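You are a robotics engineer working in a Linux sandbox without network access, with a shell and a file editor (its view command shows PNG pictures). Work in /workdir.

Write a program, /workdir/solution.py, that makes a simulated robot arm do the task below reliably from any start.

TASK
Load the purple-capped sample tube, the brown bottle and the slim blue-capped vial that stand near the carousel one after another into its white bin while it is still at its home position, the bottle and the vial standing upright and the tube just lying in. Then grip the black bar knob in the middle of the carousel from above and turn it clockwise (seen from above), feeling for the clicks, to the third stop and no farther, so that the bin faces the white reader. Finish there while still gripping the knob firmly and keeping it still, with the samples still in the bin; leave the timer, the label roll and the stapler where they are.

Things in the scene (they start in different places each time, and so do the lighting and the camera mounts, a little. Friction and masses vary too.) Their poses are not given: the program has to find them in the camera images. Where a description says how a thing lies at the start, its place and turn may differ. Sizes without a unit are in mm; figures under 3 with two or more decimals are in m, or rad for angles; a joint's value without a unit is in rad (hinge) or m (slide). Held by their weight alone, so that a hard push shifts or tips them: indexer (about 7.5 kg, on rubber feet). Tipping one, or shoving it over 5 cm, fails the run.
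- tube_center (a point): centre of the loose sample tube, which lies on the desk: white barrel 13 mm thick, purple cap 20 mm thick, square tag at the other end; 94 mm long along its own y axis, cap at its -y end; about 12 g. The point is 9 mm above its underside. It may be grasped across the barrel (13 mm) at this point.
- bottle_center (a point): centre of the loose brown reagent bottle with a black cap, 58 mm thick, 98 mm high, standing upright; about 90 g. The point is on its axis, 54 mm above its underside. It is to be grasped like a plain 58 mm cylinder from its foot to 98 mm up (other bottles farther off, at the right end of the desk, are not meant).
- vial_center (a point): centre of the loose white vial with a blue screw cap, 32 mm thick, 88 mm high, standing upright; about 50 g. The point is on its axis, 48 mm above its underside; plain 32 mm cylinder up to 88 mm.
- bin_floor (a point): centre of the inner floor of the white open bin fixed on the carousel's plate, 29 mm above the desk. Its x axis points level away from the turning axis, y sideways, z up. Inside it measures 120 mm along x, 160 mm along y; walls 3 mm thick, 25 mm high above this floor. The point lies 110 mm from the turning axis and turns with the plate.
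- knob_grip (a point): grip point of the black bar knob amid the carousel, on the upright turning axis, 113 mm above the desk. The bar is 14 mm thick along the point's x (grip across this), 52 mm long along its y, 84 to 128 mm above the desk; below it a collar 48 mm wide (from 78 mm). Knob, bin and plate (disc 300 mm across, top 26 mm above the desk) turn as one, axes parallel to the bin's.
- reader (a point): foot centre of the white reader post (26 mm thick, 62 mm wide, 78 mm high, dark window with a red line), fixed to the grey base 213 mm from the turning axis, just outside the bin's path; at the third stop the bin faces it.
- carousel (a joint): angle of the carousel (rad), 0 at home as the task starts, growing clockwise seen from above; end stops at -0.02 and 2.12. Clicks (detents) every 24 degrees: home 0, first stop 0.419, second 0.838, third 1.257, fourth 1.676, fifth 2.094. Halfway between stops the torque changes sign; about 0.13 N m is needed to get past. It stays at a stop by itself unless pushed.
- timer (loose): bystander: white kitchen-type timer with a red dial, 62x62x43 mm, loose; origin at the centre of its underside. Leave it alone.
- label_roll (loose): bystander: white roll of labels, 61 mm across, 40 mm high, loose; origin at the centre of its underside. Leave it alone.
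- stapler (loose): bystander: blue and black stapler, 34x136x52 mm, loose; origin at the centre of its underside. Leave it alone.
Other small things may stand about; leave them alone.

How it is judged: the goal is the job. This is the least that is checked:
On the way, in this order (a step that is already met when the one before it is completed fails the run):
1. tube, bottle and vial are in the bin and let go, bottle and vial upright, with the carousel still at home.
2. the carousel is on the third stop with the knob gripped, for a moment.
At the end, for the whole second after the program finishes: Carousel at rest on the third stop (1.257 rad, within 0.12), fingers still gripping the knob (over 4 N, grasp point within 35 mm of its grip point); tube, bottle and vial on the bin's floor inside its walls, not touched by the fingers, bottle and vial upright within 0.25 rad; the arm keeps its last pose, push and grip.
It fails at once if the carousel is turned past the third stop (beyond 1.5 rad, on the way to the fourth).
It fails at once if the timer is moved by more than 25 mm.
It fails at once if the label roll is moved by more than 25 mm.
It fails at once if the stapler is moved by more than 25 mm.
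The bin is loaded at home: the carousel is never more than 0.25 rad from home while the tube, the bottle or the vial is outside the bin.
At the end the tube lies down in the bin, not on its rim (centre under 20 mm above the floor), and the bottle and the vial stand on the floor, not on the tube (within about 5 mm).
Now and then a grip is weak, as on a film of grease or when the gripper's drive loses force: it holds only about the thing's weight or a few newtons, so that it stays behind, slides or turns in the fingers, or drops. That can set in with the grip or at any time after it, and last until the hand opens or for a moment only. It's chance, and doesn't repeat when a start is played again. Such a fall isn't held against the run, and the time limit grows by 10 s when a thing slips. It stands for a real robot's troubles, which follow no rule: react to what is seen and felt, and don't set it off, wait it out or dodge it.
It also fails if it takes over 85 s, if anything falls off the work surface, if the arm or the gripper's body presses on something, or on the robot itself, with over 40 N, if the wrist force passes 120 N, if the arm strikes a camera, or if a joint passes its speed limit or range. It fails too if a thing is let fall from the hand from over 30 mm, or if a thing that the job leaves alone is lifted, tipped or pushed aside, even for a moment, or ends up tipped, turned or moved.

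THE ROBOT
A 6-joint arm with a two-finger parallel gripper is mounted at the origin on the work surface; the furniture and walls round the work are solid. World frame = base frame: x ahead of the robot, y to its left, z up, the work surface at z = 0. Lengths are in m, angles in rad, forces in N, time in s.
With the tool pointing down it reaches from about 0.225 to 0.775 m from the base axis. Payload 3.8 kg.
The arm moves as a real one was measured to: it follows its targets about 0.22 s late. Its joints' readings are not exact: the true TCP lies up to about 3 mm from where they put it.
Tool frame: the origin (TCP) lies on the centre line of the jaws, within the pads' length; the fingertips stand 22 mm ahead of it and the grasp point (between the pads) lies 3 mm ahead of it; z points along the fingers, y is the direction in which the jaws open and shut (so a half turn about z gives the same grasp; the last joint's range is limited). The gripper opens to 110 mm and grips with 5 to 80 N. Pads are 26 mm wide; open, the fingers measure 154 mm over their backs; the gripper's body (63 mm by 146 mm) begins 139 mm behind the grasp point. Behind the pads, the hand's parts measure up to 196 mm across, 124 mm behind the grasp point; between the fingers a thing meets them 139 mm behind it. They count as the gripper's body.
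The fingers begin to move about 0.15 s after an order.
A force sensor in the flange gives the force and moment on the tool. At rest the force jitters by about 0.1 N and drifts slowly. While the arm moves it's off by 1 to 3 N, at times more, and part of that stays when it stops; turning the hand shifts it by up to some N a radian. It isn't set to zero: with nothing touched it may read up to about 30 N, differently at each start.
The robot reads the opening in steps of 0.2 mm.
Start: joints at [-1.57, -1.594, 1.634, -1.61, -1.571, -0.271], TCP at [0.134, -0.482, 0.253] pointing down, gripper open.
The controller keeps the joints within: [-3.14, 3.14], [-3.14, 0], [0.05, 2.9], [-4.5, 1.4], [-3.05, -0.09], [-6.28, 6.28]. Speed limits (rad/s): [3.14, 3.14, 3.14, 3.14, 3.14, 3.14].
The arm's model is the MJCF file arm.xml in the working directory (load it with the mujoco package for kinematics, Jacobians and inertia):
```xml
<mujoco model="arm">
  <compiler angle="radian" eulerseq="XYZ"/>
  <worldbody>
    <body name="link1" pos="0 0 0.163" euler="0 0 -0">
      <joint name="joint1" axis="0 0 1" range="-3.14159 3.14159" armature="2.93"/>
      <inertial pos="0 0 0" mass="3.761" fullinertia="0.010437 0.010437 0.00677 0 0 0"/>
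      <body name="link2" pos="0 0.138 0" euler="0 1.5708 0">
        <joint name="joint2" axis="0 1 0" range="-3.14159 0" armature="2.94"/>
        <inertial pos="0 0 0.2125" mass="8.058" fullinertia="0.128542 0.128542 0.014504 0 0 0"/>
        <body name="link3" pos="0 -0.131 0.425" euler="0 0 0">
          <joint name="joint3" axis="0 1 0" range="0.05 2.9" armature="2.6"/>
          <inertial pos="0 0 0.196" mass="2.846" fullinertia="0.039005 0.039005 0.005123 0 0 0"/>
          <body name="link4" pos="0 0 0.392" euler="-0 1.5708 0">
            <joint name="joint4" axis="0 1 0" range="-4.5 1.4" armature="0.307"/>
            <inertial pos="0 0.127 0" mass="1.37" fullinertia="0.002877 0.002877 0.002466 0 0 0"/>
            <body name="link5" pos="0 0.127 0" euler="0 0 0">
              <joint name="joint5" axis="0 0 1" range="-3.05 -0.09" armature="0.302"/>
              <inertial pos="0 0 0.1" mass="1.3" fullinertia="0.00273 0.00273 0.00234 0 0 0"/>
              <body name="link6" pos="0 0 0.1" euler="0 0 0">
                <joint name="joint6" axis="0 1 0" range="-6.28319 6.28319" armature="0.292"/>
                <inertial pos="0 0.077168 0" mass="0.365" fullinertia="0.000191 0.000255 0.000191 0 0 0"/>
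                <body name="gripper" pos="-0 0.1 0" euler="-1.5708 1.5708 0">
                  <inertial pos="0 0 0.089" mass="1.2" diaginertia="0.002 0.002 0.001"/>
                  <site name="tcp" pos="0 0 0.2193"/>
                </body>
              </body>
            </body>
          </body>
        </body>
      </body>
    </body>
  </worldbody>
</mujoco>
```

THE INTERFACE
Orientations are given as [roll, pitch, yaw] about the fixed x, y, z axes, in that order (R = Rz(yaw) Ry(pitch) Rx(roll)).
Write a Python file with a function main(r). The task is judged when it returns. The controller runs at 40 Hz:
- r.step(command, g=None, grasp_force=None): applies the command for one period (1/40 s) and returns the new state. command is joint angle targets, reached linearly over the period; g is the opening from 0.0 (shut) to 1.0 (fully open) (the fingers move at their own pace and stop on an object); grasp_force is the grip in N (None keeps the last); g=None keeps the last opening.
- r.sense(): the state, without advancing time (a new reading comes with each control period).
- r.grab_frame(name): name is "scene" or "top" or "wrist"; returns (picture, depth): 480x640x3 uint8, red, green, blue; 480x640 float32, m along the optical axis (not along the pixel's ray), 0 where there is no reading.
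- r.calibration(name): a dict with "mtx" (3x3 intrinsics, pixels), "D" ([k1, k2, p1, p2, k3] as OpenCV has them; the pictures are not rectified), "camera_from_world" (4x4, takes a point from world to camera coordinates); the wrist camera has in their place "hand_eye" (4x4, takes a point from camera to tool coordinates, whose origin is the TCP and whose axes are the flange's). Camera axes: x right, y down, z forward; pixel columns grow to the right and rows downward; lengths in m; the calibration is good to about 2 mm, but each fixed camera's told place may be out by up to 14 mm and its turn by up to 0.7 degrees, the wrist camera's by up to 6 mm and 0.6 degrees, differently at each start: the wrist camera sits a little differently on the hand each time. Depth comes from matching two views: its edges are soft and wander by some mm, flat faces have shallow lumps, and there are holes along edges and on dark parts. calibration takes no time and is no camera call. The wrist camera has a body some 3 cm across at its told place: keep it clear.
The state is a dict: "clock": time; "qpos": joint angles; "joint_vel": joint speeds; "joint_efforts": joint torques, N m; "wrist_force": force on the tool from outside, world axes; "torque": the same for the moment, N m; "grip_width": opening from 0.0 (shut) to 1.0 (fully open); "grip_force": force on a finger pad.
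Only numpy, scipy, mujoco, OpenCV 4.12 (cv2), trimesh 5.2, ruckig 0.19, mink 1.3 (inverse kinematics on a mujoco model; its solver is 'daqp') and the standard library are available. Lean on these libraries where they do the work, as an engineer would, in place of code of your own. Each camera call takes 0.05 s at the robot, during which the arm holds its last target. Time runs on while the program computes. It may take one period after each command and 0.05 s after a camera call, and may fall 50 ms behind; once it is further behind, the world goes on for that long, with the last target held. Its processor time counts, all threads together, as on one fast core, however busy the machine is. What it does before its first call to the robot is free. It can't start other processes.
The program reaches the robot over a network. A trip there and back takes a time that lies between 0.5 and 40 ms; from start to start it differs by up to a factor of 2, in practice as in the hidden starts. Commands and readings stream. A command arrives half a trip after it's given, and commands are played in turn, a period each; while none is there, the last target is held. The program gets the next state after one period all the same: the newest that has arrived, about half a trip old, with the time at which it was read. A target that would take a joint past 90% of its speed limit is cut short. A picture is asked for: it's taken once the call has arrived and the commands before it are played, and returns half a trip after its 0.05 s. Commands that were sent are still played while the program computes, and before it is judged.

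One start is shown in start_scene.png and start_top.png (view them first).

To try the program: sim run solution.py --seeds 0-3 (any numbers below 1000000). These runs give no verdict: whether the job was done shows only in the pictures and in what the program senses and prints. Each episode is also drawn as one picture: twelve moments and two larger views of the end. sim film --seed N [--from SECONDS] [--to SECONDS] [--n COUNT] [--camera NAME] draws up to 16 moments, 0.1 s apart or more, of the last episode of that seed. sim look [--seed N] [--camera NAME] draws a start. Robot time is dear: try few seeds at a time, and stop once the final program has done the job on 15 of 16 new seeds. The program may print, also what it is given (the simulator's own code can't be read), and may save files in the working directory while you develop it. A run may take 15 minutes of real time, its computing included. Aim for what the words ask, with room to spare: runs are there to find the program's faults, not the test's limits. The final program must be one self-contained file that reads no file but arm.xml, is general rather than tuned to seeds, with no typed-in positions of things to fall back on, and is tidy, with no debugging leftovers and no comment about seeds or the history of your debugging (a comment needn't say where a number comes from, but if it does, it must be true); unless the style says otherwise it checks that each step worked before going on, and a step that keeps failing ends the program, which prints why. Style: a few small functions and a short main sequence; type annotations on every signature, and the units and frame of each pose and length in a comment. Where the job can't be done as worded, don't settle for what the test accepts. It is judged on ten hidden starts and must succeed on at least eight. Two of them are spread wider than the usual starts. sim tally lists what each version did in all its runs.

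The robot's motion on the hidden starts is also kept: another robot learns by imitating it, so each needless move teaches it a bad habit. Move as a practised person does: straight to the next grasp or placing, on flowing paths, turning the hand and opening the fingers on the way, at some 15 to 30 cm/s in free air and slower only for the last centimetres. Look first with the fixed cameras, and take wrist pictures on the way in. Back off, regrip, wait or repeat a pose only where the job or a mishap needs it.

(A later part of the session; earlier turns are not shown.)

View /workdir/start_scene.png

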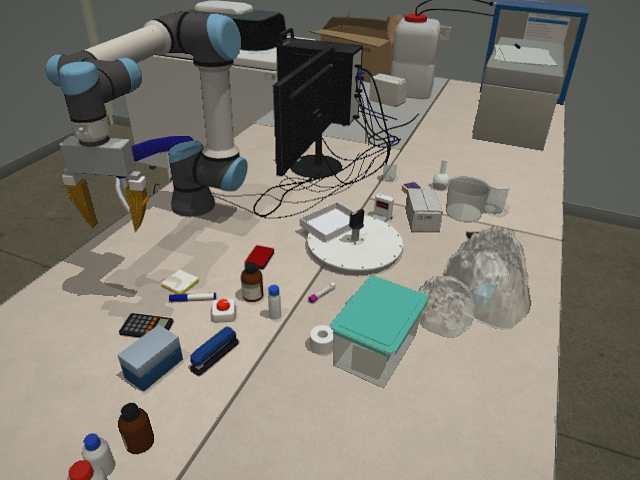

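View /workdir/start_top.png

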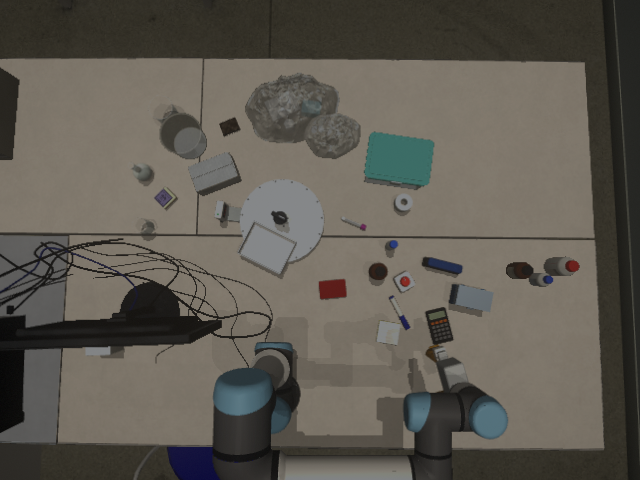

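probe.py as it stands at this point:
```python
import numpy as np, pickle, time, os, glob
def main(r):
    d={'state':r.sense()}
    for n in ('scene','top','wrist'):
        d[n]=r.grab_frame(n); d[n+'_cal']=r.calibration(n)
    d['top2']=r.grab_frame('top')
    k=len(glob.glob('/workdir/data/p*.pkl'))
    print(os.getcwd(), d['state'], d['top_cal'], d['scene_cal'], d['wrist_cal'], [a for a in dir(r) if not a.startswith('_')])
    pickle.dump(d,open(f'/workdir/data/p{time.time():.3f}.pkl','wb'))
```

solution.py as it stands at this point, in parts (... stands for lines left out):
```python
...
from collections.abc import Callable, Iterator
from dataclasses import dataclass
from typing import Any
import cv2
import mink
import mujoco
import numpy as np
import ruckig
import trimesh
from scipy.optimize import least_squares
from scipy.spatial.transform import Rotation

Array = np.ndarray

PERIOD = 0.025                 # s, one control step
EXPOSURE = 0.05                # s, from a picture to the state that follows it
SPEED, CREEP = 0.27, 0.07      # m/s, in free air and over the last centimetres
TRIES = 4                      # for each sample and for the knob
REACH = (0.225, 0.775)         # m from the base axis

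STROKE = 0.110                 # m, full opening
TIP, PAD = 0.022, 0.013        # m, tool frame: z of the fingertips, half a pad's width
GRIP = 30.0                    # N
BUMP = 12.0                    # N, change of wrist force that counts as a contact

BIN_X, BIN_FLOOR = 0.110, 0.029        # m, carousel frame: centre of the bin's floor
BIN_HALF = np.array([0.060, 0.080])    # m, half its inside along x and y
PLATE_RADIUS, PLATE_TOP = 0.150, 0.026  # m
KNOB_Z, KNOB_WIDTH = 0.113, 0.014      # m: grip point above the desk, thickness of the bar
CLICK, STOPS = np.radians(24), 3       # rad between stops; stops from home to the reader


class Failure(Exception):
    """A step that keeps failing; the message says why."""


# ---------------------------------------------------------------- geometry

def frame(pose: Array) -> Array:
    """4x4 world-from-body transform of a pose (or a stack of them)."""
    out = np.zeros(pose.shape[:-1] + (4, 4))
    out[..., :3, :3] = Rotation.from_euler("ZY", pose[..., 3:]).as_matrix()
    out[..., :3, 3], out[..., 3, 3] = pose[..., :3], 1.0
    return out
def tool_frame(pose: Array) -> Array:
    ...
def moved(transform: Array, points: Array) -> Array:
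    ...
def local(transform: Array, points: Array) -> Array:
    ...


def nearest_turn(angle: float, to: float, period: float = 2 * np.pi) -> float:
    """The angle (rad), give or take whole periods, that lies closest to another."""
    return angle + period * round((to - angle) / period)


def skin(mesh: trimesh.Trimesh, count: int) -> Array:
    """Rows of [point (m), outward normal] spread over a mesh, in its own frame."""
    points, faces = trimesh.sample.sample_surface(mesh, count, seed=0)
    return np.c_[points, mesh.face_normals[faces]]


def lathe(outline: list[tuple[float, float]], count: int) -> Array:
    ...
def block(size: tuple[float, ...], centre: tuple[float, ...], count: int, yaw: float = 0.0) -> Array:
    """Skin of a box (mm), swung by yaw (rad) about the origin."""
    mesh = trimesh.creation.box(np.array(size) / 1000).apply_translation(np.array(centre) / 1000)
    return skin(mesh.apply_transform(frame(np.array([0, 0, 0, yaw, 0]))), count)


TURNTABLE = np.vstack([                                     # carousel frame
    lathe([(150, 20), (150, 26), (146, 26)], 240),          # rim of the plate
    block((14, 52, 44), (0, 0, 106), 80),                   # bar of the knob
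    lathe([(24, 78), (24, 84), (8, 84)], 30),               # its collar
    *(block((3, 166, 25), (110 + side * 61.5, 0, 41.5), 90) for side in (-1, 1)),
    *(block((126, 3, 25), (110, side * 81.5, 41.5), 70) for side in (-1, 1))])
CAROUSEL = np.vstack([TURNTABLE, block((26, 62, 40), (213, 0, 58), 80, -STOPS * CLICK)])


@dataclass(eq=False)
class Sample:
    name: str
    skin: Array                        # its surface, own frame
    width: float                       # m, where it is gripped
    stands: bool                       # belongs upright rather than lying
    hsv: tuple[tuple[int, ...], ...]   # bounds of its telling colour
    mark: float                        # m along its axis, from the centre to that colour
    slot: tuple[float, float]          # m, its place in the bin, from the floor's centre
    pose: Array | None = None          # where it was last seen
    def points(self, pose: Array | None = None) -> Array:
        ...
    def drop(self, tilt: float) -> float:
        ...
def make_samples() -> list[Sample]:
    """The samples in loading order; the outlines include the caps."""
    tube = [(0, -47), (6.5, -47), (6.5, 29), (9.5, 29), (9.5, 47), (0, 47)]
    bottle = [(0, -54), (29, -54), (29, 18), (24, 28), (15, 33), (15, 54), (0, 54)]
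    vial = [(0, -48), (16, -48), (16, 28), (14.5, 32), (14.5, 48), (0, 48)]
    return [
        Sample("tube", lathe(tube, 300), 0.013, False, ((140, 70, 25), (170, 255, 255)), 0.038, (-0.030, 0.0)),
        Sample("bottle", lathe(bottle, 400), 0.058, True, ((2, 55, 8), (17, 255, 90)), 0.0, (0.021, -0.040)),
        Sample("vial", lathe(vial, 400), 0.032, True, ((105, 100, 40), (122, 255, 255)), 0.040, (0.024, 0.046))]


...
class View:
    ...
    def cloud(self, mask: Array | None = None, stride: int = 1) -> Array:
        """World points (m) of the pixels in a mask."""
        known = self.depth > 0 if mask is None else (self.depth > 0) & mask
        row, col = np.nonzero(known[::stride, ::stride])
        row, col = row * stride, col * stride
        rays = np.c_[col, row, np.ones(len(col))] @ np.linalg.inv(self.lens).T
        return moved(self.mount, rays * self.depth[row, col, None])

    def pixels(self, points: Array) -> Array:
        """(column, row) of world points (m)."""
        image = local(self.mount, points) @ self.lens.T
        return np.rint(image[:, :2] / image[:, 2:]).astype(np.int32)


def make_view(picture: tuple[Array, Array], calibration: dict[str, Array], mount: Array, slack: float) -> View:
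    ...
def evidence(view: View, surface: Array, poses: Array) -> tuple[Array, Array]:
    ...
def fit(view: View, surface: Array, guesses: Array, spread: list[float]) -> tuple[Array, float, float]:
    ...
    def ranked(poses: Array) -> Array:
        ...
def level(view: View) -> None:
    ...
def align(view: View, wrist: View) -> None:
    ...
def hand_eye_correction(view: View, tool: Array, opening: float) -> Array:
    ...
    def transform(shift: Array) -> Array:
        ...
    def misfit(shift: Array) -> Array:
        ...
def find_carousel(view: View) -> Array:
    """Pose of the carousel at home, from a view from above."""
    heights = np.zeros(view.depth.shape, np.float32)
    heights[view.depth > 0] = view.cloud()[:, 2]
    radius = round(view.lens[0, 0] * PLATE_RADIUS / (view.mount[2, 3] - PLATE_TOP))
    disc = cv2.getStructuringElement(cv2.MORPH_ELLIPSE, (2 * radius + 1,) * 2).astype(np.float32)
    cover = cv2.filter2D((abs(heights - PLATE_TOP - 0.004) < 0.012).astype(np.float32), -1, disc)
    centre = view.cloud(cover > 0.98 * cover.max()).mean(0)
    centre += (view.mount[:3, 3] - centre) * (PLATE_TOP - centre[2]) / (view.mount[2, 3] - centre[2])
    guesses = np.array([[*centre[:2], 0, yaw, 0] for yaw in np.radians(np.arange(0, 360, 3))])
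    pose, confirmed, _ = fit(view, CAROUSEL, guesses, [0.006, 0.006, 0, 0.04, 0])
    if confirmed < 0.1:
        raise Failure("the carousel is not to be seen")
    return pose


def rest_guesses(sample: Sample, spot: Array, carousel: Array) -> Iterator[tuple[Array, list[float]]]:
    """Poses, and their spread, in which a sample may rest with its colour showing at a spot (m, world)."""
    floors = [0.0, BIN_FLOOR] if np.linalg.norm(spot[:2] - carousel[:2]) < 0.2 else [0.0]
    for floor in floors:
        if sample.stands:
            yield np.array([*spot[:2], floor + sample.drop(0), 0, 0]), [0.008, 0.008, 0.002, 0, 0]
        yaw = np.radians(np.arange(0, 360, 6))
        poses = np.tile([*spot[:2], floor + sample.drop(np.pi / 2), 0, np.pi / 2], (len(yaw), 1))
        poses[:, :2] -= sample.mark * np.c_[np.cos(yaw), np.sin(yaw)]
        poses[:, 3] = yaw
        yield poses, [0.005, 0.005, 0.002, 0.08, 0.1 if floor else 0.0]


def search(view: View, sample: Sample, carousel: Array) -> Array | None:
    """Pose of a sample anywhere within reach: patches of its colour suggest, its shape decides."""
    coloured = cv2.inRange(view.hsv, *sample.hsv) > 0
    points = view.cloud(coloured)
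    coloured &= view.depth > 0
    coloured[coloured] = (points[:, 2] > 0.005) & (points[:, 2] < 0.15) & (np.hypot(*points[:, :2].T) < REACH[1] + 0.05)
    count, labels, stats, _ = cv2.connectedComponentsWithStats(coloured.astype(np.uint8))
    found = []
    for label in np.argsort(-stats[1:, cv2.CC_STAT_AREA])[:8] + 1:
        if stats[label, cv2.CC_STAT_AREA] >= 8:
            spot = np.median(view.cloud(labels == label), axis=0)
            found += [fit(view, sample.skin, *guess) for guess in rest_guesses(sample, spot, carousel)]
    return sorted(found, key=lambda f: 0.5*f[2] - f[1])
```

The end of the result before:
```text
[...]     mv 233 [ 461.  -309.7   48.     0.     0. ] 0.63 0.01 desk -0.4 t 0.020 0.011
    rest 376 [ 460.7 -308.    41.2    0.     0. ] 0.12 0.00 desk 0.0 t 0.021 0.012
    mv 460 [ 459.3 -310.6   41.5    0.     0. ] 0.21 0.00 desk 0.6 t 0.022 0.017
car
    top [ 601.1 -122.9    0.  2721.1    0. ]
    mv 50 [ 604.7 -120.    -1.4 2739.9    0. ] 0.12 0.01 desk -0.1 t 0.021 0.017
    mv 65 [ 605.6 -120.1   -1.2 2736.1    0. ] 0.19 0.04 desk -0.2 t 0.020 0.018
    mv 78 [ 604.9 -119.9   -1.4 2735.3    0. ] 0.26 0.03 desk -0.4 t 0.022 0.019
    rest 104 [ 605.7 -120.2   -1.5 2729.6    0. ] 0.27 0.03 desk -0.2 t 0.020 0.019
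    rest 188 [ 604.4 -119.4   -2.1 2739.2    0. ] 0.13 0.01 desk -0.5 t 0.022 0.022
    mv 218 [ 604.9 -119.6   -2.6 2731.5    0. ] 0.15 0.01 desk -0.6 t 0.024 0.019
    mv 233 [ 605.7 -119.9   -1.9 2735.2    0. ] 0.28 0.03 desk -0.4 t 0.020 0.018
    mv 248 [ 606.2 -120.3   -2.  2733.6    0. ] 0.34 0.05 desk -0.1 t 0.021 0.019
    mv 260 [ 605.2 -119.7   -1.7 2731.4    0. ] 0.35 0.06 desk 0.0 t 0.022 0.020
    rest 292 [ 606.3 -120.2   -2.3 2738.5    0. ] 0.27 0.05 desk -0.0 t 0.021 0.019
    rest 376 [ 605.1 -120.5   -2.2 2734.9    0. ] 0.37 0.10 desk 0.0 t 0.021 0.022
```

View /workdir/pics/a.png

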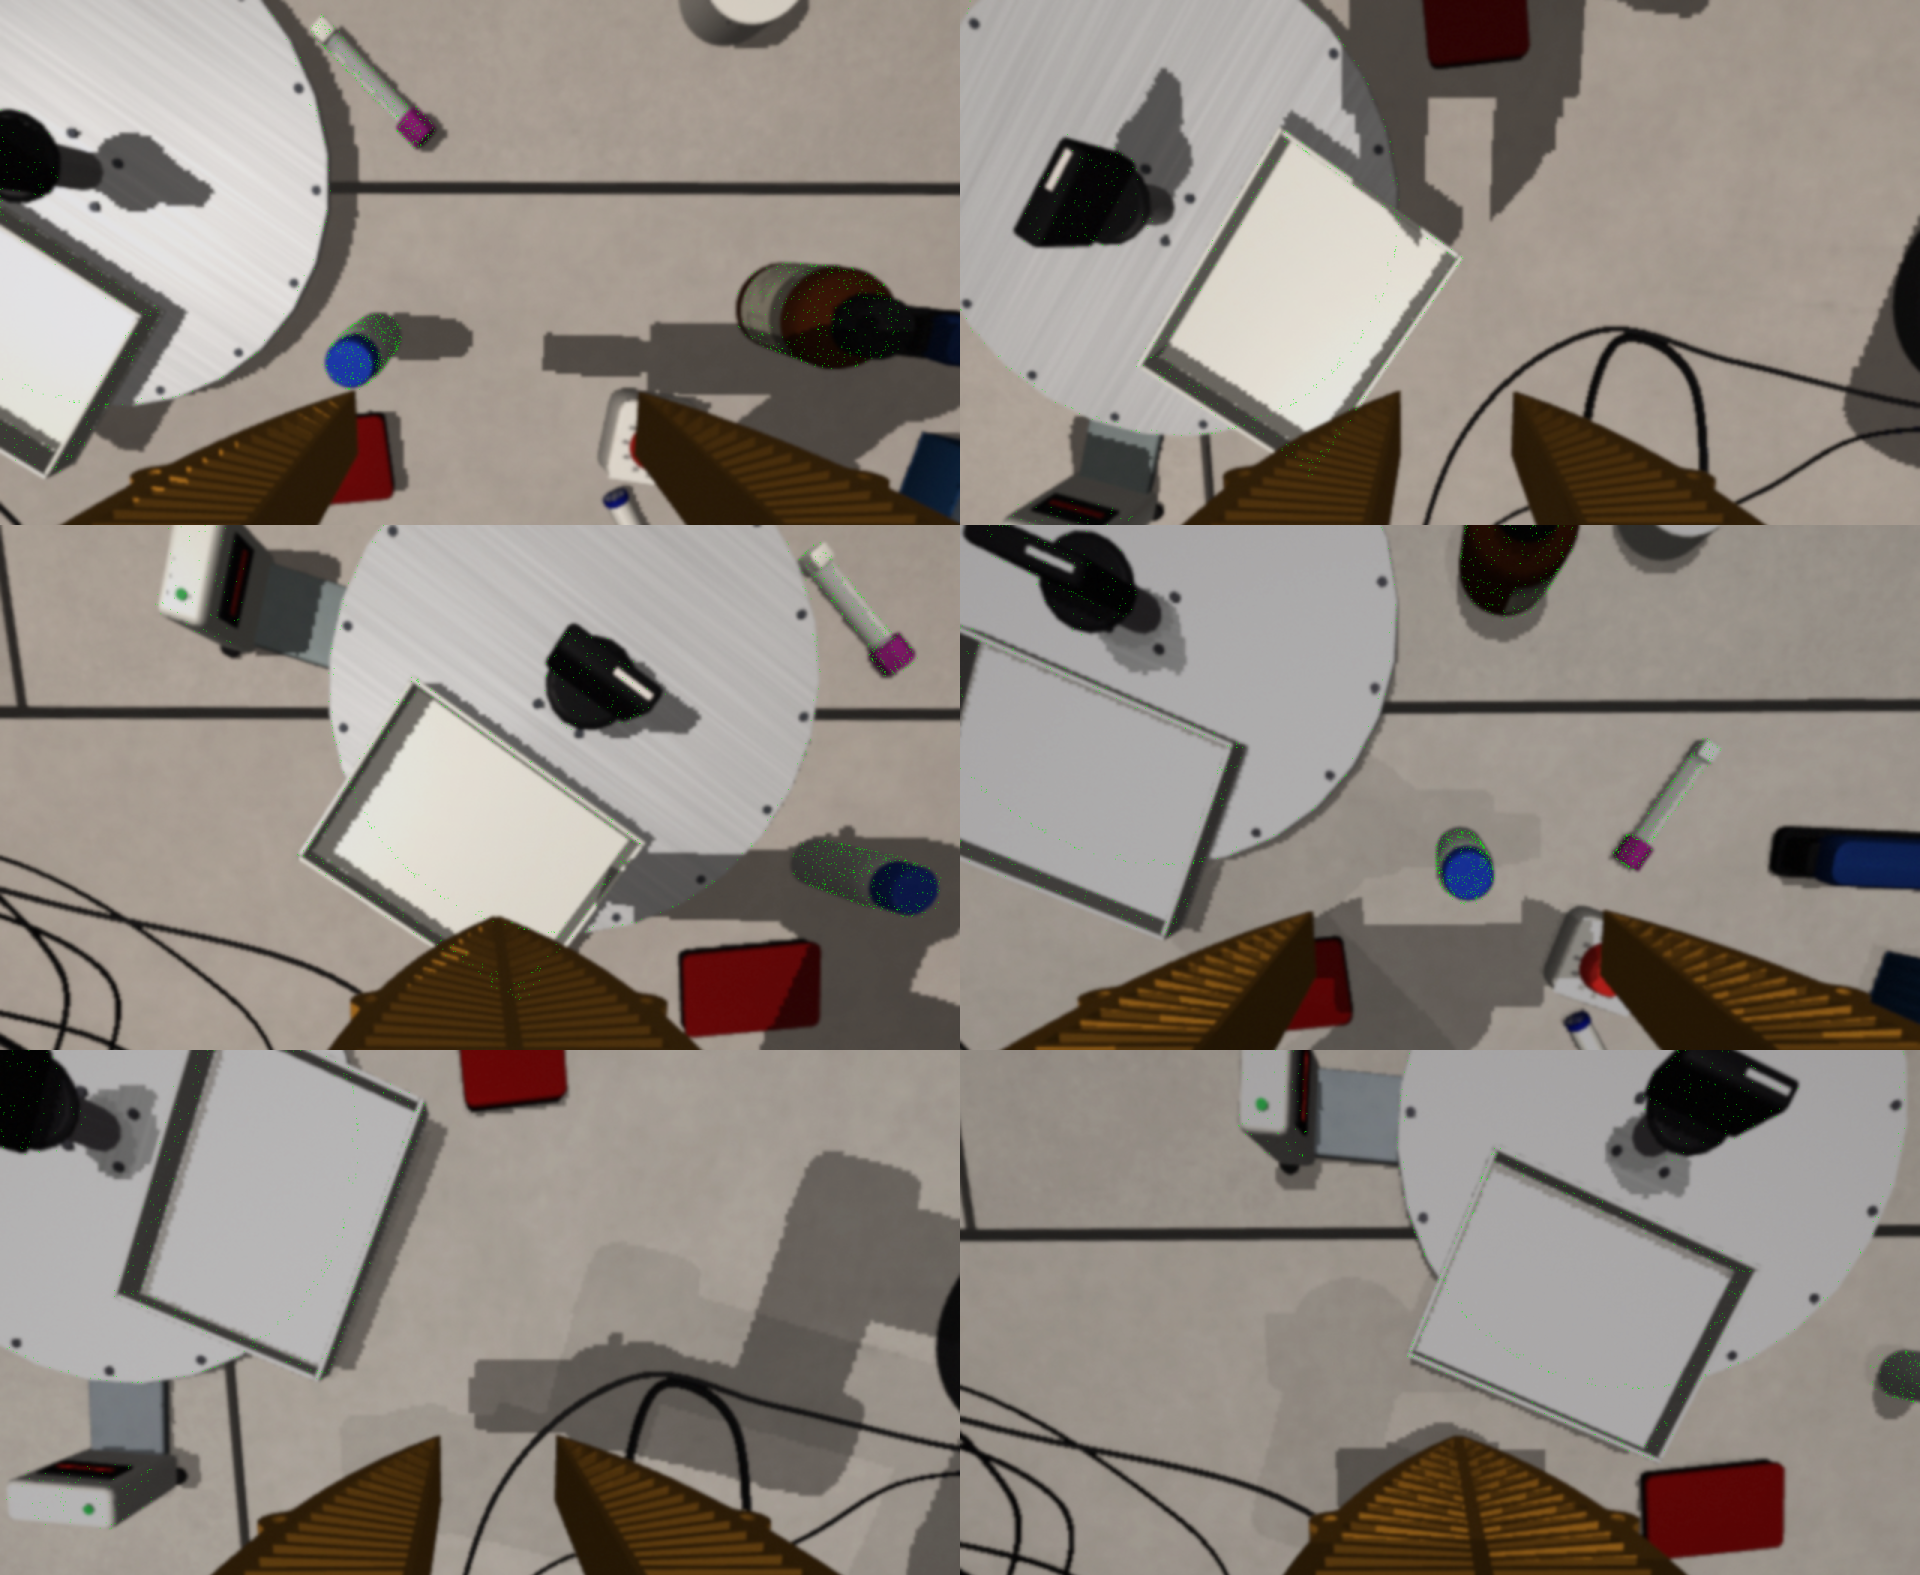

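```bash
cd /workdir; python - <<'E'
s=open('solution.py').read()
s=s[:s.index('def search(')]
s=s.replace('''    mark: float                        # m along its axis, from the centre to that colour
''','''    mark: float                        # m along its axis, from the centre to that colour
    patch: float                       # m, largest typical radius of the coloured patch
''')
s=s.replace("0.038, (-0.030","0.038, 0.015, (-0.030").replace("0.0, (0.021","0.0, 0.045, (0.021").replace("0.040, (0.024","0.040, 0.020, (0.024")
s=s.replace('''CLICK, STOPS = np.radians(24), 3       # rad between stops; stops from home to the reader
''','''CLICK, STOPS = np.radians(24), 3       # rad between stops; stops from home to the reader
CLICK_TORQUE = 0.13                    # N m, to get past a stop

MODEL = mujoco.MjModel.from_xml_path("arm.xml")
''')
s=s.replace('''# ---------------------------------------------------------------- geometry
''','''class Slip(Exception):
    """The opening changed while the hand was holding something."""


# ---------------------------------------------------------------- geometry
''')
s=s.replace('''def skin(mesh''','''def at_height(pose: Array, z: float) -> Array:
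    """The same pose at another height (m)."""
    return np.r_[pose[:2], z, pose[3:]]


def skin(mesh''')
s+='''def search(view: View, sample: Sample, carousel: Array) -> Array | None:
    """Pose of a sample anywhere within reach: patches of its colour suggest, its shape decides."""
    mask = (cv2.inRange(view.hsv, *sample.hsv) > 0) & (view.depth > 0)
    points = view.cloud(mask)
    keep = (points[:, 2] > 0.005) & (points[:, 2] < 0.15) & (np.hypot(*points[:, :2].T) < REACH[1] + 0.05)
    mask[mask] = keep
    points, labels = points[keep], cv2.connectedComponents(mask.astype(np.uint8))[1][mask]
    sizes, found = np.bincount(labels), []
    for label in np.argsort(-sizes)[:min(8, (sizes >= 8).sum())]:
        spot = np.median(points[labels == label], axis=0)
        if np.median(np.linalg.norm(points[labels == label] - spot, axis=1)) < sample.patch:
            found += [fit(view, sample.skin, *guess) for guess in rest_guesses(sample, spot, carousel)]
    found = [(confirmed - denied, pose) for pose, confirmed, denied in found if confirmed > 0.25 and denied < 0.2]
    return max(found, key=lambda entry: entry[0])[1] if found else None


def refit(view: View, sample: Sample) -> bool | None:
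    """Refine a resting sample's pose: True if it is where it was, False if not, None if hidden."""
    lying = abs(sample.pose[4]) > np.pi / 4
    pose, confirmed, denied = fit(view, sample.skin, sample.pose, [0.005, 0.005, 0.001, 0.06 * lying, 0])
    print(f"  refit {sample.name} {np.round((pose - sample.pose) * 1000, 1)} {confirmed:.2f} {denied:.2f}")  #DBG
    if denied > 0.12:
        return False
    if confirmed < 0.25:
        return None
    sample.pose = at_height(pose, sample.pose[2]) if abs(pose[2] - sample.pose[2]) < 0.004 else pose
    return True


# ---------------------------------------------------------------- moving

class Glide:
    """Jerk-limited motion of a few coordinates towards a target that may change at any step."""

    def __init__(self, start: Array, acceleration: list[float]) -> None:
        self.planner = ruckig.Ruckig(len(start), PERIOD)
        self.given, self.result = ruckig.InputParameter(len(start)), ruckig.OutputParameter(len(start))
        self.given.current_position = list(start)
        self.given.max_acceleration, self.given.max_jerk = acceleration, [9 * a for a in acceleration]
        self.given.synchronization = ruckig.Synchronization.Phase
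        self.left = 0.0   # s until it arrives

    def step(self, target: Array, speed: list[float]) -> list[float]:
        """The coordinates one period on."""
        self.given.target_position, self.given.max_velocity = list(target), speed
        self.planner.update(self.given, self.result)
        self.result.pass_to_input(self.given)
        self.left = self.result.trajectory.duration - self.result.time
        return self.result.new_position


class Arm:
    """The arm, its gripper and its wrist camera, commanded by hand poses."""

    def __init__(self, robot: Any) -> None:
        self.robot, self.state = robot, robot.sense()
        self.joints, self.reading = mink.Configuration(MODEL, self.state["qpos"]), mink.Configuration(MODEL)
        self.task = mink.FrameTask("tcp", "site", position_cost=1.0, orientation_cost=1.0)
        self.offset = np.zeros(3)   # m, world: added to every command, for the arm's own error
        tool = self.tool()
        self.pose = np.r_[tool[:3, 3], np.arctan2(tool[1, 0], tool[0, 0]), 0.0]   # as last commanded
        self.start = self.pose.copy()
        self.across = Glide(self.pose[[0, 1, 3, 4]], [0.9, 0.9, 4.0, 3.0])
        self.upward = Glide(self.pose[2:3], [1.2])
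        self.pace = SPEED           # m/s, limit along x and along y
        self.opening = STROKE       # m, as last commanded
        self.held: float | None = None   # m, width of the thing in hand
        self.camera = robot.calibration("wrist")
        self.hand_eye = self.camera["hand_eye"]
        view = self.picture()
        self.hand_eye = hand_eye_correction(view, tool, self.width) @ self.hand_eye
        view.mount = tool @ self.hand_eye
        self.first_view = view

    @property
    def width(self) -> float:
        """Measured opening (m)."""
        return self.state["grip_width"] * STROKE

    def tool(self, ago: float = 0.0) -> Array:
        """Measured 4x4 world-from-tool transform, now or a moment (s) ago."""
        self.reading.update(self.state["qpos"] - ago * self.state["joint_vel"])
        tool = self.reading.get_transform_frame_to_world("tcp", "site").as_matrix()
        tool[:3, 3] -= self.offset
        return tool

    def measured(self, ago: float = 0.0) -> Array:
        """Measured hand pose, now or a moment (s) ago."""
        tool = self.tool(ago)
        yaw = nearest_turn(np.arctan2(tool[0, 1], -tool[1, 1]), self.pose[3])
        return np.r_[tool[:3, 3], yaw, np.arcsin(-tool[2, 0])]

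    def picture(self) -> View:
        """A wrist view, placed where the hand was as it was taken."""
        picture = self.robot.grab_frame("wrist")
        self.state = self.robot.sense()
        return make_view(picture, self.camera, self.tool(EXPOSURE) @ self.hand_eye, 0.003)

    def look(self) -> View:
        """A wrist view; the desk in it also corrects the arm's idea of its height."""
        view = self.picture()
        heights = view.cloud(stride=8)[:, 2]
        desk = heights[abs(heights) < 0.006]
        if len(desk) > 300:
            view.mount[2, 3] -= np.median(desk)
            self.offset[2] += np.median(desk)
        return view

    def tick(self, goal: Array, spin: float = 1.6) -> None:
        """One control period towards a pose, turning at up to spin (rad/s) and slowing as it comes down."""
        way, fall = abs(goal[:2] - self.pose[:2]), self.pose[2] - goal[2]
        if np.linalg.norm(way) > 0.05:
            self.pace = SPEED * way.max() / np.linalg.norm(way)
        x, y, yaw, tilt = self.across.step(goal[[0, 1, 3, 4]], [self.pace, self.pace, spin, 1.0])
        z, = self.upward.step(goal[2:3], [np.clip(4 * fall, CREEP, SPEED) if fall > 0 else SPEED])
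        self.pose = np.array([x, y, z, yaw, tilt])
        self.task.set_target(mink.SE3.from_matrix(tool_frame(self.pose + np.r_[self.offset, 0, 0])))
        for _ in range(2):
            self.joints.integrate_inplace(mink.solve_ik(self.joints, [self.task], 1.0, "daqp", damping=1e-6), 1.0)
        self.state = self.robot.step(self.joints.q, self.opening / STROKE, GRIP)
        if self.held is not None and abs(self.width - self.held) > 0.003:
            self.held = None
            raise Slip

    def run(self, goal: Array, until: Callable[[], bool], limit: float = 8.0) -> None:
        """Head for a pose until something holds or a time (s) is up; the arm may still be moving then."""
        for _ in range(round(limit / PERIOD)):
            self.tick(goal)
            if until():
                return

    def stay(self, time: float, until: Callable[[], bool] = lambda: False) -> None:
        """Come to rest and wait (s)."""
        self.run(self.pose + 0.15 * np.insert(self.across.given.current_velocity, 2, 0), until, time)

    def rise(self, z: float) -> None:
        """Go straight up towards a height (m); returns in time to round the corner."""
        if self.pose[2] < z - 0.035:
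            self.run(at_height(self.pose, z), lambda: self.pose[2] >= z - 0.035)

    def travel(self, goal: Array, cruise: float, opening: float | None = None) -> None:
        """Arc over to a pose at a height (m), setting the opening (m); returns as the hand starts down."""
        far = np.linalg.norm(goal[:2] - self.pose[:2]) > 0.012 or abs(goal[3:] - self.pose[3:]).max() > 0.2
        if far:
            self.rise(cruise)
        self.opening = self.opening if opening is None else opening
        if far:
            self.run(at_height(goal, cruise), lambda: self.across.left < 0.33)
            self.run(goal, lambda: np.linalg.norm(self.tool()[:2, 3] - goal[:2]) < 0.045)

    def land(self, goal: Array) -> bool:
        """Come down on a pose; False if the hand meets something first, and stops there."""
        forces = [self.state["wrist_force"]]

        def bumped() -> bool:
            return np.linalg.norm(forces[-1] - np.median(forces[-24:], axis=0)) > BUMP

        def over() -> bool:
            forces.append(self.state["wrist_force"])
            return bumped() or abs((self.measured() - goal) * [1, 1, 1, 0.05, 0.05]).max() < 0.0012

        self.run(goal, over, 4.0)
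        if not bumped():
            return True
        print("  bump", self.measured() - goal)  #DBG
        self.upward = Glide(self.measured()[2:3], [1.2])
        self.pose[2] = self.measured()[2]
        self.stay(0.25)
        return False

    def gripping(self, width: float, play: float = 0.004) -> bool:
        """Whether the fingers press firmly on something of about a width (m)."""
        return self.state["grip_force"] > 0.7 * GRIP and abs(self.width - width) < play

    def release(self, goal: Array) -> None:
        """Open the fingers clear of what they hold, keeping a pose."""
        self.held, self.opening = None, min(self.width + 2 * RELEASE, STROKE)
        self.run(goal, lambda: self.width > self.opening - 1.3 * RELEASE, 1.0)


# ---------------------------------------------------------------- planning

@dataclass
class Scene:
    carousel: Array            # its pose at home
    samples: list[Sample]
    clutter: Array             # m, world: points on everything else that stands on the desk
    mounts: dict[str, Array]   # corrected 4x4 world-from-camera of the fixed cameras

    def obstacles(self, but: Sample | None = None) -> Array:
        """Points (m, world) on all things but one sample."""
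        return np.vstack([self.clutter, moved(frame(self.carousel), CAROUSEL[:, :3]),
                          *(sample.points() for sample in self.samples if sample is not but)])

    def bin_frame(self) -> Array:
        """4x4 world-from-bin transform at home; its origin is the centre of the floor."""
        return frame(self.carousel) @ frame(np.array([BIN_X, 0, BIN_FLOOR, 0, 0]))

    def loaded(self, sample: Sample) -> bool:
        """Whether a sample was last seen resting on the bin's floor the way it should."""
        points = local(self.bin_frame(), sample.points())
        tilt = 0.0 if sample.stands else np.pi / 2
        return bool((abs(points[:, :2]) < BIN_HALF + 0.004).all() and abs(abs(sample.pose[4]) - tilt) < 0.2
                    and sample.pose[2] - BIN_FLOOR < sample.drop(tilt) + 0.006)


def fixed_view(arm: Arm, name: str, mounts: dict[str, Array]) -> View:
    """A view from a fixed camera, whose mount is corrected the first time."""
    calibration = arm.robot.calibration(name)
    view = make_view(arm.robot.grab_frame(name), calibration,
                     mounts.get(name, np.linalg.inv(calibration["camera_from_world"])), 0.004)
    if name not in mounts:
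        level(view)
        align(view, arm.first_view)
        mounts[name] = view.mount
    return view


def clutter_points(view: View, samples: list[Sample]) -> Array:
    """Points (m, world) on what stands on the desk, leaving out the samples and the arm overhead."""
    heights = view.heights()
    hidden = cv2.dilate((heights > 0.2).astype(np.uint8), np.ones((7, 7), np.uint8))
    for sample in samples:
        outline = moved(frame(sample.pose), sample.skin[:, :3] + 0.008 * sample.skin[:, 3:])
        cv2.fillConvexPoly(hidden, cv2.convexHull(view.pixels(outline)), 1)
    points = view.cloud((heights > 0.009) & (hidden == 0))
    return points[np.hypot(*points[:, :2].T) < 1.0]


def survey(arm: Arm) -> Scene:
    """Find everything with the fixed cameras."""
    mounts, samples = {}, make_samples()
    top = fixed_view(arm, "top", mounts)
    carousel = find_carousel(top)
    for sample in samples:
        sample.pose = search(top, sample, carousel)
        if sample.pose is None:
            sample.pose = search(fixed_view(arm, "scene", mounts), sample, carousel)
        if sample.pose is None:
            raise Failure(f"the {sample.name} is not to be seen")
        print(f"  {sample.name} {np.round(sample.pose, 3)}")  #DBG
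    return Scene(carousel, samples, clutter_points(top, samples), mounts)


def clearance(hand: Array, opening: float, obstacles: Array) -> float:
    """Least gap (m) between the hand, at a pose and an opening (m), and some world points (m)."""
    x, y, z = local(tool_frame(hand), obstacles).T
    half_x = np.interp(z, [-0.18, -0.17, -0.136, -0.12], [0.085, 0.035, 0.035, PAD])
    half_y = np.interp(z, [-0.136, -0.1, -0.06, -0.02, 0.0, TIP], [0.06, 0.043, 0.035, 0.021, 0.011, 0.003])
    return np.max([abs(x) - half_x, abs(y) - half_y - opening / 2, z - TIP], axis=0).min(initial=1.0)


def best_hand(options: list[tuple[Array, float, float]], now: Array, obstacles: Array) -> tuple[Array, float]:
    """Of (hand pose, opening (m), extra cost), the pose and opening with room around them and the least turning."""
    centre, tilted = options[0][0], abs(options[0][0][4]) > 0.1
    obstacles = obstacles[np.linalg.norm(obstacles[:, :2] - centre[:2], axis=1) < (0.3 if tilted else 0.14)]

    def cost(option: tuple[Array, float, float]) -> float:
        hand, opening, extra = option
        wrist = np.linalg.norm(moved(tool_frame(hand), np.array([0, 0, -0.32]))[:2])
        return (extra + abs(hand[3] - now[3]) + 400 * max(0.0, 0.014 - clearance(hand, opening, obstacles))
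                + 100 * max(0.0, 0.3 - wrist, wrist - 0.74))

    for hand, _, _ in options:
        hand[3] = nearest_turn(hand[3], now[3])
    best = min(options, key=cost)
    print(f"  hand {np.round(best[0], 3)} open {best[1]:.3f} gap {clearance(*best[:2], obstacles):.3f}")  #DBG
    return best[:2]


def cruise_height(start: Array, goal: Array, obstacles: Array, hang: float = 0.0) -> float:
    """TCP height (m) to pass from one pose to another, with a thing hanging down from the TCP (m)."""
    way, points = goal[:2] - start[:2], obstacles[:, :2] - start[:2]
    along = np.clip(points @ way / max(way @ way, 1e-9), 0, 1)
    aside = np.linalg.norm(points - along[:, None] * way, axis=1)
    under_hand, under_thing = (obstacles[aside < radius, 2].max(initial=0.0) for radius in (0.085, 0.06))
    return max(under_hand + TIP + 0.035, under_thing + hang + 0.04, goal[2] + 0.08)


def grasp_pose(sample: Sample, yaw: float) -> Array:
    """Hand pose to grip a sample at its centre; a fallen one is taken at a slant, to be stood up."""
    tilt = 0.0
    if abs(sample.pose[4]) > np.pi / 4:
        axis = nearest_turn(sample.pose[3], yaw, np.pi)
        tilt = sample.stands * np.pi / 4 * np.sign(sample.pose[4]) * np.cos(axis - sample.pose[3])
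        yaw = axis
    hand = np.r_[sample.pose[:3], yaw, tilt]
    hand[:3] -= 0.003 * tool_frame(hand)[:3, 2]
    floor = sample.pose[2] - sample.drop(sample.pose[4])
    return at_height(hand, max(hand[2], floor + fingertip_drop(tilt) + 0.003))


def fingertip_drop(tilt: float) -> float:
    """Height (m) of the TCP above the lowest corner of the fingertips at a tilt (rad)."""
    return TIP * np.cos(tilt) + PAD * abs(np.sin(tilt))


def hold_of(hand: Array, pose: Array) -> Array:
    """How a sample at a pose sits in a hand: its centre (m, tool frame) and its tilt less the hand's (rad)."""
    return np.r_[local(tool_frame(hand), pose[:3]), pose[4] * np.cos(pose[3] - hand[3]) - hand[4]]


def held_pose(hand: Array, hold: Array) -> Array:
    """Pose of a sample that sits so in the hand."""
    return np.r_[moved(tool_frame(hand), hold[:3]), hand[3], hand[4] + hold[3]]


def free_slot(scene: Scene, sample: Sample) -> Array:
    """The sample's place (m, bin frame), or the nearest one that is free if something lies there."""
    half = np.array([sample.width / 2] * 2 if sample.stands else [0.010, 0.047])
    grid = np.mgrid[-0.09:0.09:0.003, -0.12:0.12:0.003].reshape(2, -1).T + sample.slot
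    grid = grid[(abs(grid) + half < BIN_HALF - 0.005).all(1)]
    others = local(scene.bin_frame(), np.vstack([s.points() for s in scene.samples if s is not sample]))
    gap = KDTree(others[:, :2]).query(grid)[0] - half.max()
    return grid[np.argmin(np.linalg.norm(grid - sample.slot, axis=1) + 30 * np.maximum(0, 0.008 - gap))]


def place_pose(scene: Scene, sample: Sample, slot: Array, hold: Array, yaw: float) -> Array:
    """Hand pose that sets a held sample down at a slot (m, bin frame)."""
    if sample.stands:
        hand, tilt = np.array([0, 0, 0, yaw, np.clip(-hold[3], -0.95, 0.95)]), 0.0
    else:
        hand, tilt = np.array([0, 0, 0, nearest_turn(scene.carousel[3] + np.pi / 2, yaw, np.pi), 0]), np.pi / 2
    hand[:3] = moved(scene.bin_frame(), np.r_[slot, sample.drop(tilt) + 0.0005]) - held_pose(hand, hold)[:3]
    return at_height(hand, max(hand[2], BIN_FLOOR + fingertip_drop(hand[4]) + 0.003))


# ---------------------------------------------------------------- the job

def check_hold(arm: Arm, view: View, sample: Sample, hold: Array) -> Array | None:
    """How the sample sits in the hand in a fresh view: the same hold if it has not shifted, None if gone."""
    hand = arm.measured(EXPOSURE)
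    shifts = [[0, 0, down, turn] for down in np.arange(-0.005, 0.07, 0.005) for turn in np.arange(-1.2, 1.3, 0.2)]
    poses = np.array([held_pose(hand, hold)] * (len(shifts) + 1))
    poses[1:, :3] += np.array(shifts)[:, :3] @ tool_frame(hand)[:3, :3].T
    poses[1:, 4] += np.array(shifts)[:, 3]
    pose, confirmed, denied = fit(view, sample.skin, poses, [0.003, 0.003, 0.003, 0, 0.06])
    seen = hold_of(hand, pose)
    print(f"  hold {np.round((seen - hold) * 1000, 1)} {confirmed:.2f} {denied:.2f}")  #DBG
    if denied > 0.15:
        return None
    return seen if confirmed > 0.15 and (abs(seen - hold) > [0.005, 0.005, 0.005, 0.12]).any() else hold


def check_carousel(view: View, scene: Scene) -> None:
    """Refine the carousel's pose at home from a wrist view that shows enough of it."""
    pose, confirmed, denied = fit(view, CAROUSEL, scene.carousel, [0.004, 0.004, 0, 0.015, 0])
    print(f"  carousel {np.round((pose - scene.carousel) * 1000, 1)} {confirmed:.2f} {denied:.2f}")  #DBG
    if confirmed > 0.12:
        scene.carousel = pose


def pick(arm: Arm, scene: Scene, sample: Sample) -> Array | None:
    """Grip a sample; returns how it sits in the hand, or None if that failed."""
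    obstacles = scene.obstacles(but=sample)
    step = np.pi if abs(sample.pose[4]) > np.pi / 4 else np.pi / 12
    options = [(grasp_pose(sample, yaw), sample.width + 2 * margin, extra)
               for yaw in arm.pose[3] + np.arange(-np.pi, np.pi - 0.01, step)
               for margin, extra in ((0.013, 0.0), (0.009, 1.0), (0.005, 2.5))]
    hand, opening = best_hand(options, arm.pose, obstacles)
    arm.travel(hand, cruise_height(arm.pose, hand, scene.obstacles()), opening)
    if refit(arm.look(), sample) is False:
        return None
    hand = grasp_pose(sample, hand[3])
    if not arm.land(hand) and arm.pose[2] > hand[2] + 0.008:
        return None
    hand = at_height(hand, max(hand[2], arm.pose[2]))
    arm.opening = 0.0
    arm.run(hand, lambda: arm.gripping(sample.width), 1.2)
    print(f"  grip {arm.width:.4f} {arm.state['grip_force']:.1f}")  #DBG
    if not arm.gripping(sample.width):
        arm.release(hand)
        return None
    arm.held = arm.width
    return hold_of(hand, sample.pose) * [1, 0, 1, 1]


def plan_place(arm: Arm, scene: Scene, sample: Sample, slot: Array, hold: Array) -> tuple[Array, float]:
    """Hand pose for setting a held sample down, and the TCP height (m) to carry it at."""
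    obstacles = scene.obstacles(but=sample)
    options = [(place_pose(scene, sample, slot, hold, yaw), sample.width + 2 * RELEASE, 0.0)
               for yaw in arm.pose[3] + np.arange(-np.pi, np.pi, np.pi / 12 if sample.stands else np.pi)]
    hand, _ = best_hand(options, arm.pose, obstacles)
    hang = max(pose[2] - sample.points(held_pose(pose, hold))[:, 2].min() for pose in (arm.pose, hand))
    return hand, cruise_height(arm.pose, hand, obstacles, hang)


def lift(arm: Arm, sample: Sample, hold: Array, cruise: float) -> bool:
    """Lift a gripped sample towards a height (m); if it lags behind, go back down and let go."""
    start = arm.pose.copy()
    try:
        arm.rise(cruise)
        if check_hold(arm, arm.look(), sample, hold) is hold:
            return True
    except Slip:
        pass
    print(f"the {sample.name} slipped as it was lifted")
    arm.held = None
    if arm.width > 0.008:
        arm.land(start)
        arm.release(arm.pose)
    return False


def carry(arm: Arm, scene: Scene, sample: Sample, hold: Array) -> None:
    """Take a gripped sample to the bin and set it down, allowing for how it shifts in the fingers."""
    slot = free_slot(scene, sample)
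    hand, cruise = plan_place(arm, scene, sample, slot, hold)
    if not lift(arm, sample, hold, cruise):
        return
    for _ in range(TRIES):
        try:
            arm.travel(hand, cruise)
            view = arm.look()
            check_carousel(view, scene)
            if (seen := check_hold(arm, view, sample, hold)) is not None:
                hold = seen
            hand = place_pose(scene, sample, slot, hold, hand[3])
            landed = arm.land(hand)
            sample.pose = np.r_[moved(scene.bin_frame(), np.r_[slot, 0])[:2], 0, hand[3], 0]
            sample.pose[4] = 0.0 if sample.stands else np.copysign(np.pi / 2, hold[3])
            sample.pose[2] = BIN_FLOOR + sample.drop(sample.pose[4])
            arm.release(hand if landed else arm.pose)
            return
        except Slip:
            print(f"the {sample.name} slipped on the way")
            arm.stay(0.4)
            if arm.width < 0.008 or (hold := check_hold(arm, arm.look(), sample, hold)) is None:
                return
            arm.held = arm.width
            hand, cruise = plan_place(arm, scene, sample, slot, hold)
    raise Failure(f"the {sample.name} keeps slipping")


def relocate(arm: Arm, scene: Scene, sample: Sample) -> None:
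    """Find a sample that is not where it was, from above and failing that from out of the way."""
    arm.rise(0.22)
    arm.opening = STROKE
    for post in (np.r_[arm.pose[:2], 0.22, arm.pose[3], 0.0], arm.start):
        arm.run(post, lambda: max(arm.across.left, arm.upward.left) <= 0)
        last = None
        for _ in range(10):
            pose = search(arm.look(), sample, scene.carousel)
            for name in ("top", "scene"):
                if pose is None:
                    pose = search(fixed_view(arm, name, scene.mounts), sample, scene.carousel)
            print("  relocate", pose)  #DBG
            if pose is None:
                break
            if last is not None and np.linalg.norm(pose[:3] - last[:3]) < 0.004:   # it has stopped rolling
                sample.pose = pose
                return
            last = pose
            arm.stay(0.2)
    raise Failure(f"the {sample.name} is lost")


def take_stock(arm: Arm, scene: Scene, handled: Sample) -> None:
    """On the way up, see where the sample just handled and those in the bin have ended up."""
    if scene.loaded(handled):
        arm.rise(cruise_height(arm.pose, at_height(arm.pose, 0), scene.obstacles()))
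    view = arm.look()
    for sample in scene.samples:
        if sample is handled and not refit(view, sample):
            relocate(arm, scene, sample)
        elif sample is not handled and scene.loaded(sample) and refit(view, sample) is False:
            relocate(arm, scene, sample)


def load_bin(arm: Arm, scene: Scene) -> None:
    """Put the samples into the bin one after another, until all are seen to be there."""
    tries = dict.fromkeys(scene.samples, 0)
    while sample := next((s for s in scene.samples if not scene.loaded(s)), None):
        if tries[sample] == TRIES:
            raise Failure(f"the {sample.name} could not be loaded in {TRIES} tries")
        tries[sample] += 1
        print(f"{arm.state['clock']:.1f} {sample.name}")  #DBG
        if (hold := pick(arm, scene, sample)) is not None:
            carry(arm, scene, sample, hold)
        take_stock(arm, scene, sample)


def comply(arm: Arm, hand: Array, rest: Array) -> None:
    """One period towards a pose on the knob, giving way to any force beyond the resting one (N, world)."""
    force = arm.state["wrist_force"] - rest
    arm.offset += PERIOD * np.clip(0.00025 * (force - np.clip(force, -3, 3)), -0.008, 0.008)
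    arm.tick(hand, spin=0.7)


def twist(arm: Arm, hand: Array, stops: int, rest: Array) -> int:
    """Turn the gripped knob clockwise by some stops, or until the grip gives; returns the clicks felt."""
    goal = hand - [0, 0, 0, stops * CLICK, 0]
    clicks, climbing, extreme = 0, True, arm.state["torque"][2]
    for _ in range(round(5 / PERIOD)):
        comply(arm, goal, rest)
        torque = arm.state["torque"][2]   # N m, positive where the knob resists
        print(f"  tw {hand[3] - arm.measured()[3]:.3f} {torque:.3f} {np.round(arm.state['wrist_force'] - rest, 1)} {arm.width:.4f} {arm.state['grip_force']:.1f}")  #DBG
        extreme = max(extreme, torque) if climbing else min(extreme, torque)
        if abs(torque - extreme) > CLICK_TORQUE:
            clicks, climbing, extreme = clicks + climbing, not climbing, torque
        if not arm.gripping(KNOB_WIDTH, 0.003) or abs(arm.measured()[3] - goal[3]) < 0.004:
            break
    return clicks


def turned_stops(view: View, scene: Scene) -> float:
    """How many stops the carousel is seen to be from home."""
    guesses = scene.carousel - np.outer(np.arange(0, 5, 0.1) * CLICK, [0, 0, 0, 1, 0])
    pose, confirmed, denied = fit(view, TURNTABLE, guesses, [0.002, 0.002, 0, 0.02, 0])
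    print(f"  turned {np.round((pose - scene.carousel) * 1000, 1)} {confirmed:.2f} {denied:.2f}")  #DBG
    return (scene.carousel[3] - pose[3]) / CLICK


def knob_pose(arm: Arm, scene: Scene, stops: float) -> Array:
    """Hand pose across the knob's bar, with the carousel some stops from home."""
    yaw = nearest_turn(scene.carousel[3] - stops * CLICK + np.pi / 2, arm.pose[3], np.pi)
    return np.r_[scene.carousel[:2], KNOB_Z + 0.003, yaw, 0.0]


def turn_carousel(arm: Arm, scene: Scene) -> None:
    """Grip the knob, turn it to the third stop and keep hold of it."""
    hand = knob_pose(arm, scene, 0)
    arm.travel(hand, cruise_height(arm.pose, hand, scene.obstacles()), KNOB_WIDTH + 0.026)
    check_carousel(arm.look(), scene)
    stops = 0.0
    for _ in range(TRIES):
        hand = knob_pose(arm, scene, stops)
        if not arm.land(hand):
            raise Failure("the fingers meet something on the way down to the knob")
        rest, arm.opening = arm.state["wrist_force"], 0.0
        for _ in range(round(1.2 / PERIOD)):
            comply(arm, hand, rest)
            if arm.gripping(KNOB_WIDTH, 0.003):
                clicks = twist(arm, hand, STOPS - round(stops), rest)
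                print("  clicks", clicks)  #DBG
                break
        arm.stay(0.2)
        stops = turned_stops(arm.look(), scene)
        if abs(stops - STOPS) < 0.15 and arm.gripping(KNOB_WIDTH, 0.003):
            return
        arm.release(arm.pose)
        arm.stay(0.5)
        stops = turned_stops(arm.look(), scene)
    raise Failure("the knob could not be turned to the third stop")


def main(r: Any) -> None:
    """Survey the desk, load the bin, turn it to the reader."""
    try:
        arm = Arm(r)
        scene = survey(arm)
        load_bin(arm, scene)
        turn_carousel(arm, scene)
        print("done: the bin is loaded and faces the reader")
    except Failure as reason:
        print(f"stopped: {reason}")
'''
s=s.replace("from scipy.spatial.transform","from scipy.spatial import KDTree\nfrom scipy.spatial.transform")
s=s.replace("GRIP = 30.0 ","RELEASE = 0.007                # m, how far each finger backs off to let go\nGRIP = 30.0 ")
s=s.replace("SPEED, CREEP = 0.27, 0.07","SPEED, CREEP = 0.26, 0.05")
s=s.replace('''    def pixels(''','''    def heights(self) -> Array:
        """Height (m) above the desk at each pixel, 0 where unknown."""
        heights = np.zeros(self.depth.shape, np.float32)
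        heights[self.depth > 0] = self.cloud()[:, 2]
        return heights

    def pixels(''')
s=s.replace('''    heights = np.zeros(view.depth.shape, np.float32)
    heights[view.depth > 0] = view.cloud()[:, 2]
    radius''','''    heights = view.heights()
    radius''')
s=s.replace("[0.008, 0.008, 0.002, 0, 0]","[0.008, 0.008, 0, 0, 0]").replace("[0.005, 0.005, 0.002, 0.08, 0.1 if floor else 0.0]","[0.005, 0.005, 0.1 * floor, 0.08, 0.1 if floor else 0.0]")
open('dev_src.py','w').write(s)
E
cat > build.py <<'E'
# dev_src.py -> solution.py (debug lines stripped) and dev.py (with a recorder)
import sys
s=open('dev_src.py').read()
open('solution.py','w').write(''.join(l for l in s.splitlines(True) if '#DBG' not in l))
open('dev.py','w').write(s.replace('def main(r','def real_main(r')+open('rec.py').read().replace('FAULT=None','FAULT='+(sys.argv[1] if len(sys.argv)>1 else 'None')))
E
cat > rec.py <<'E'

import pickle, time, traceback
FAULT=None
class Rec:
    def __init__(s,r): s.r=r; s.log=[]; s.pics=[]
    def sense(s): return s.r.sense()
    def calibration(s,n): return s.r.calibration(n)
    def step(s,q,g=None,f=None):
        if FAULT: g,f=FAULT(s,q,g,f)
        st=s.r.step(q,g,f); s.log.append((np.array(q),g,st)); return st
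    def grab_frame(s,n):
        p=s.r.grab_frame(n); s.pics.append((n,len(s.log),s.r.sense(),p)); return p
def main(r):
    R=Rec(r)
    try: real_main(R)
    except Exception: print(traceback.format_exc())
    name=f'data/r{time.time():.3f}.pkl'; print(name)
    pickle.dump({'log':R.log,'pics':R.pics,'cal':{n:r.calibration(n) for n in ('top','scene','wrist')}},open(name,'wb'))
E
python build.py; sim run dev.py --seeds 0
```

```text
seed 0: ran (1.62 s, 0.07 s of it while the program computed)
  peaks (forces smoothed over 0.04 s; joint_speed as a share of its limit): {'wrist_N': 0.03, 'joint_speed': 0.0}
  printed:
    stopped: the tube is not to be seen
    data/r1799221605.614.pkl
1 run
```

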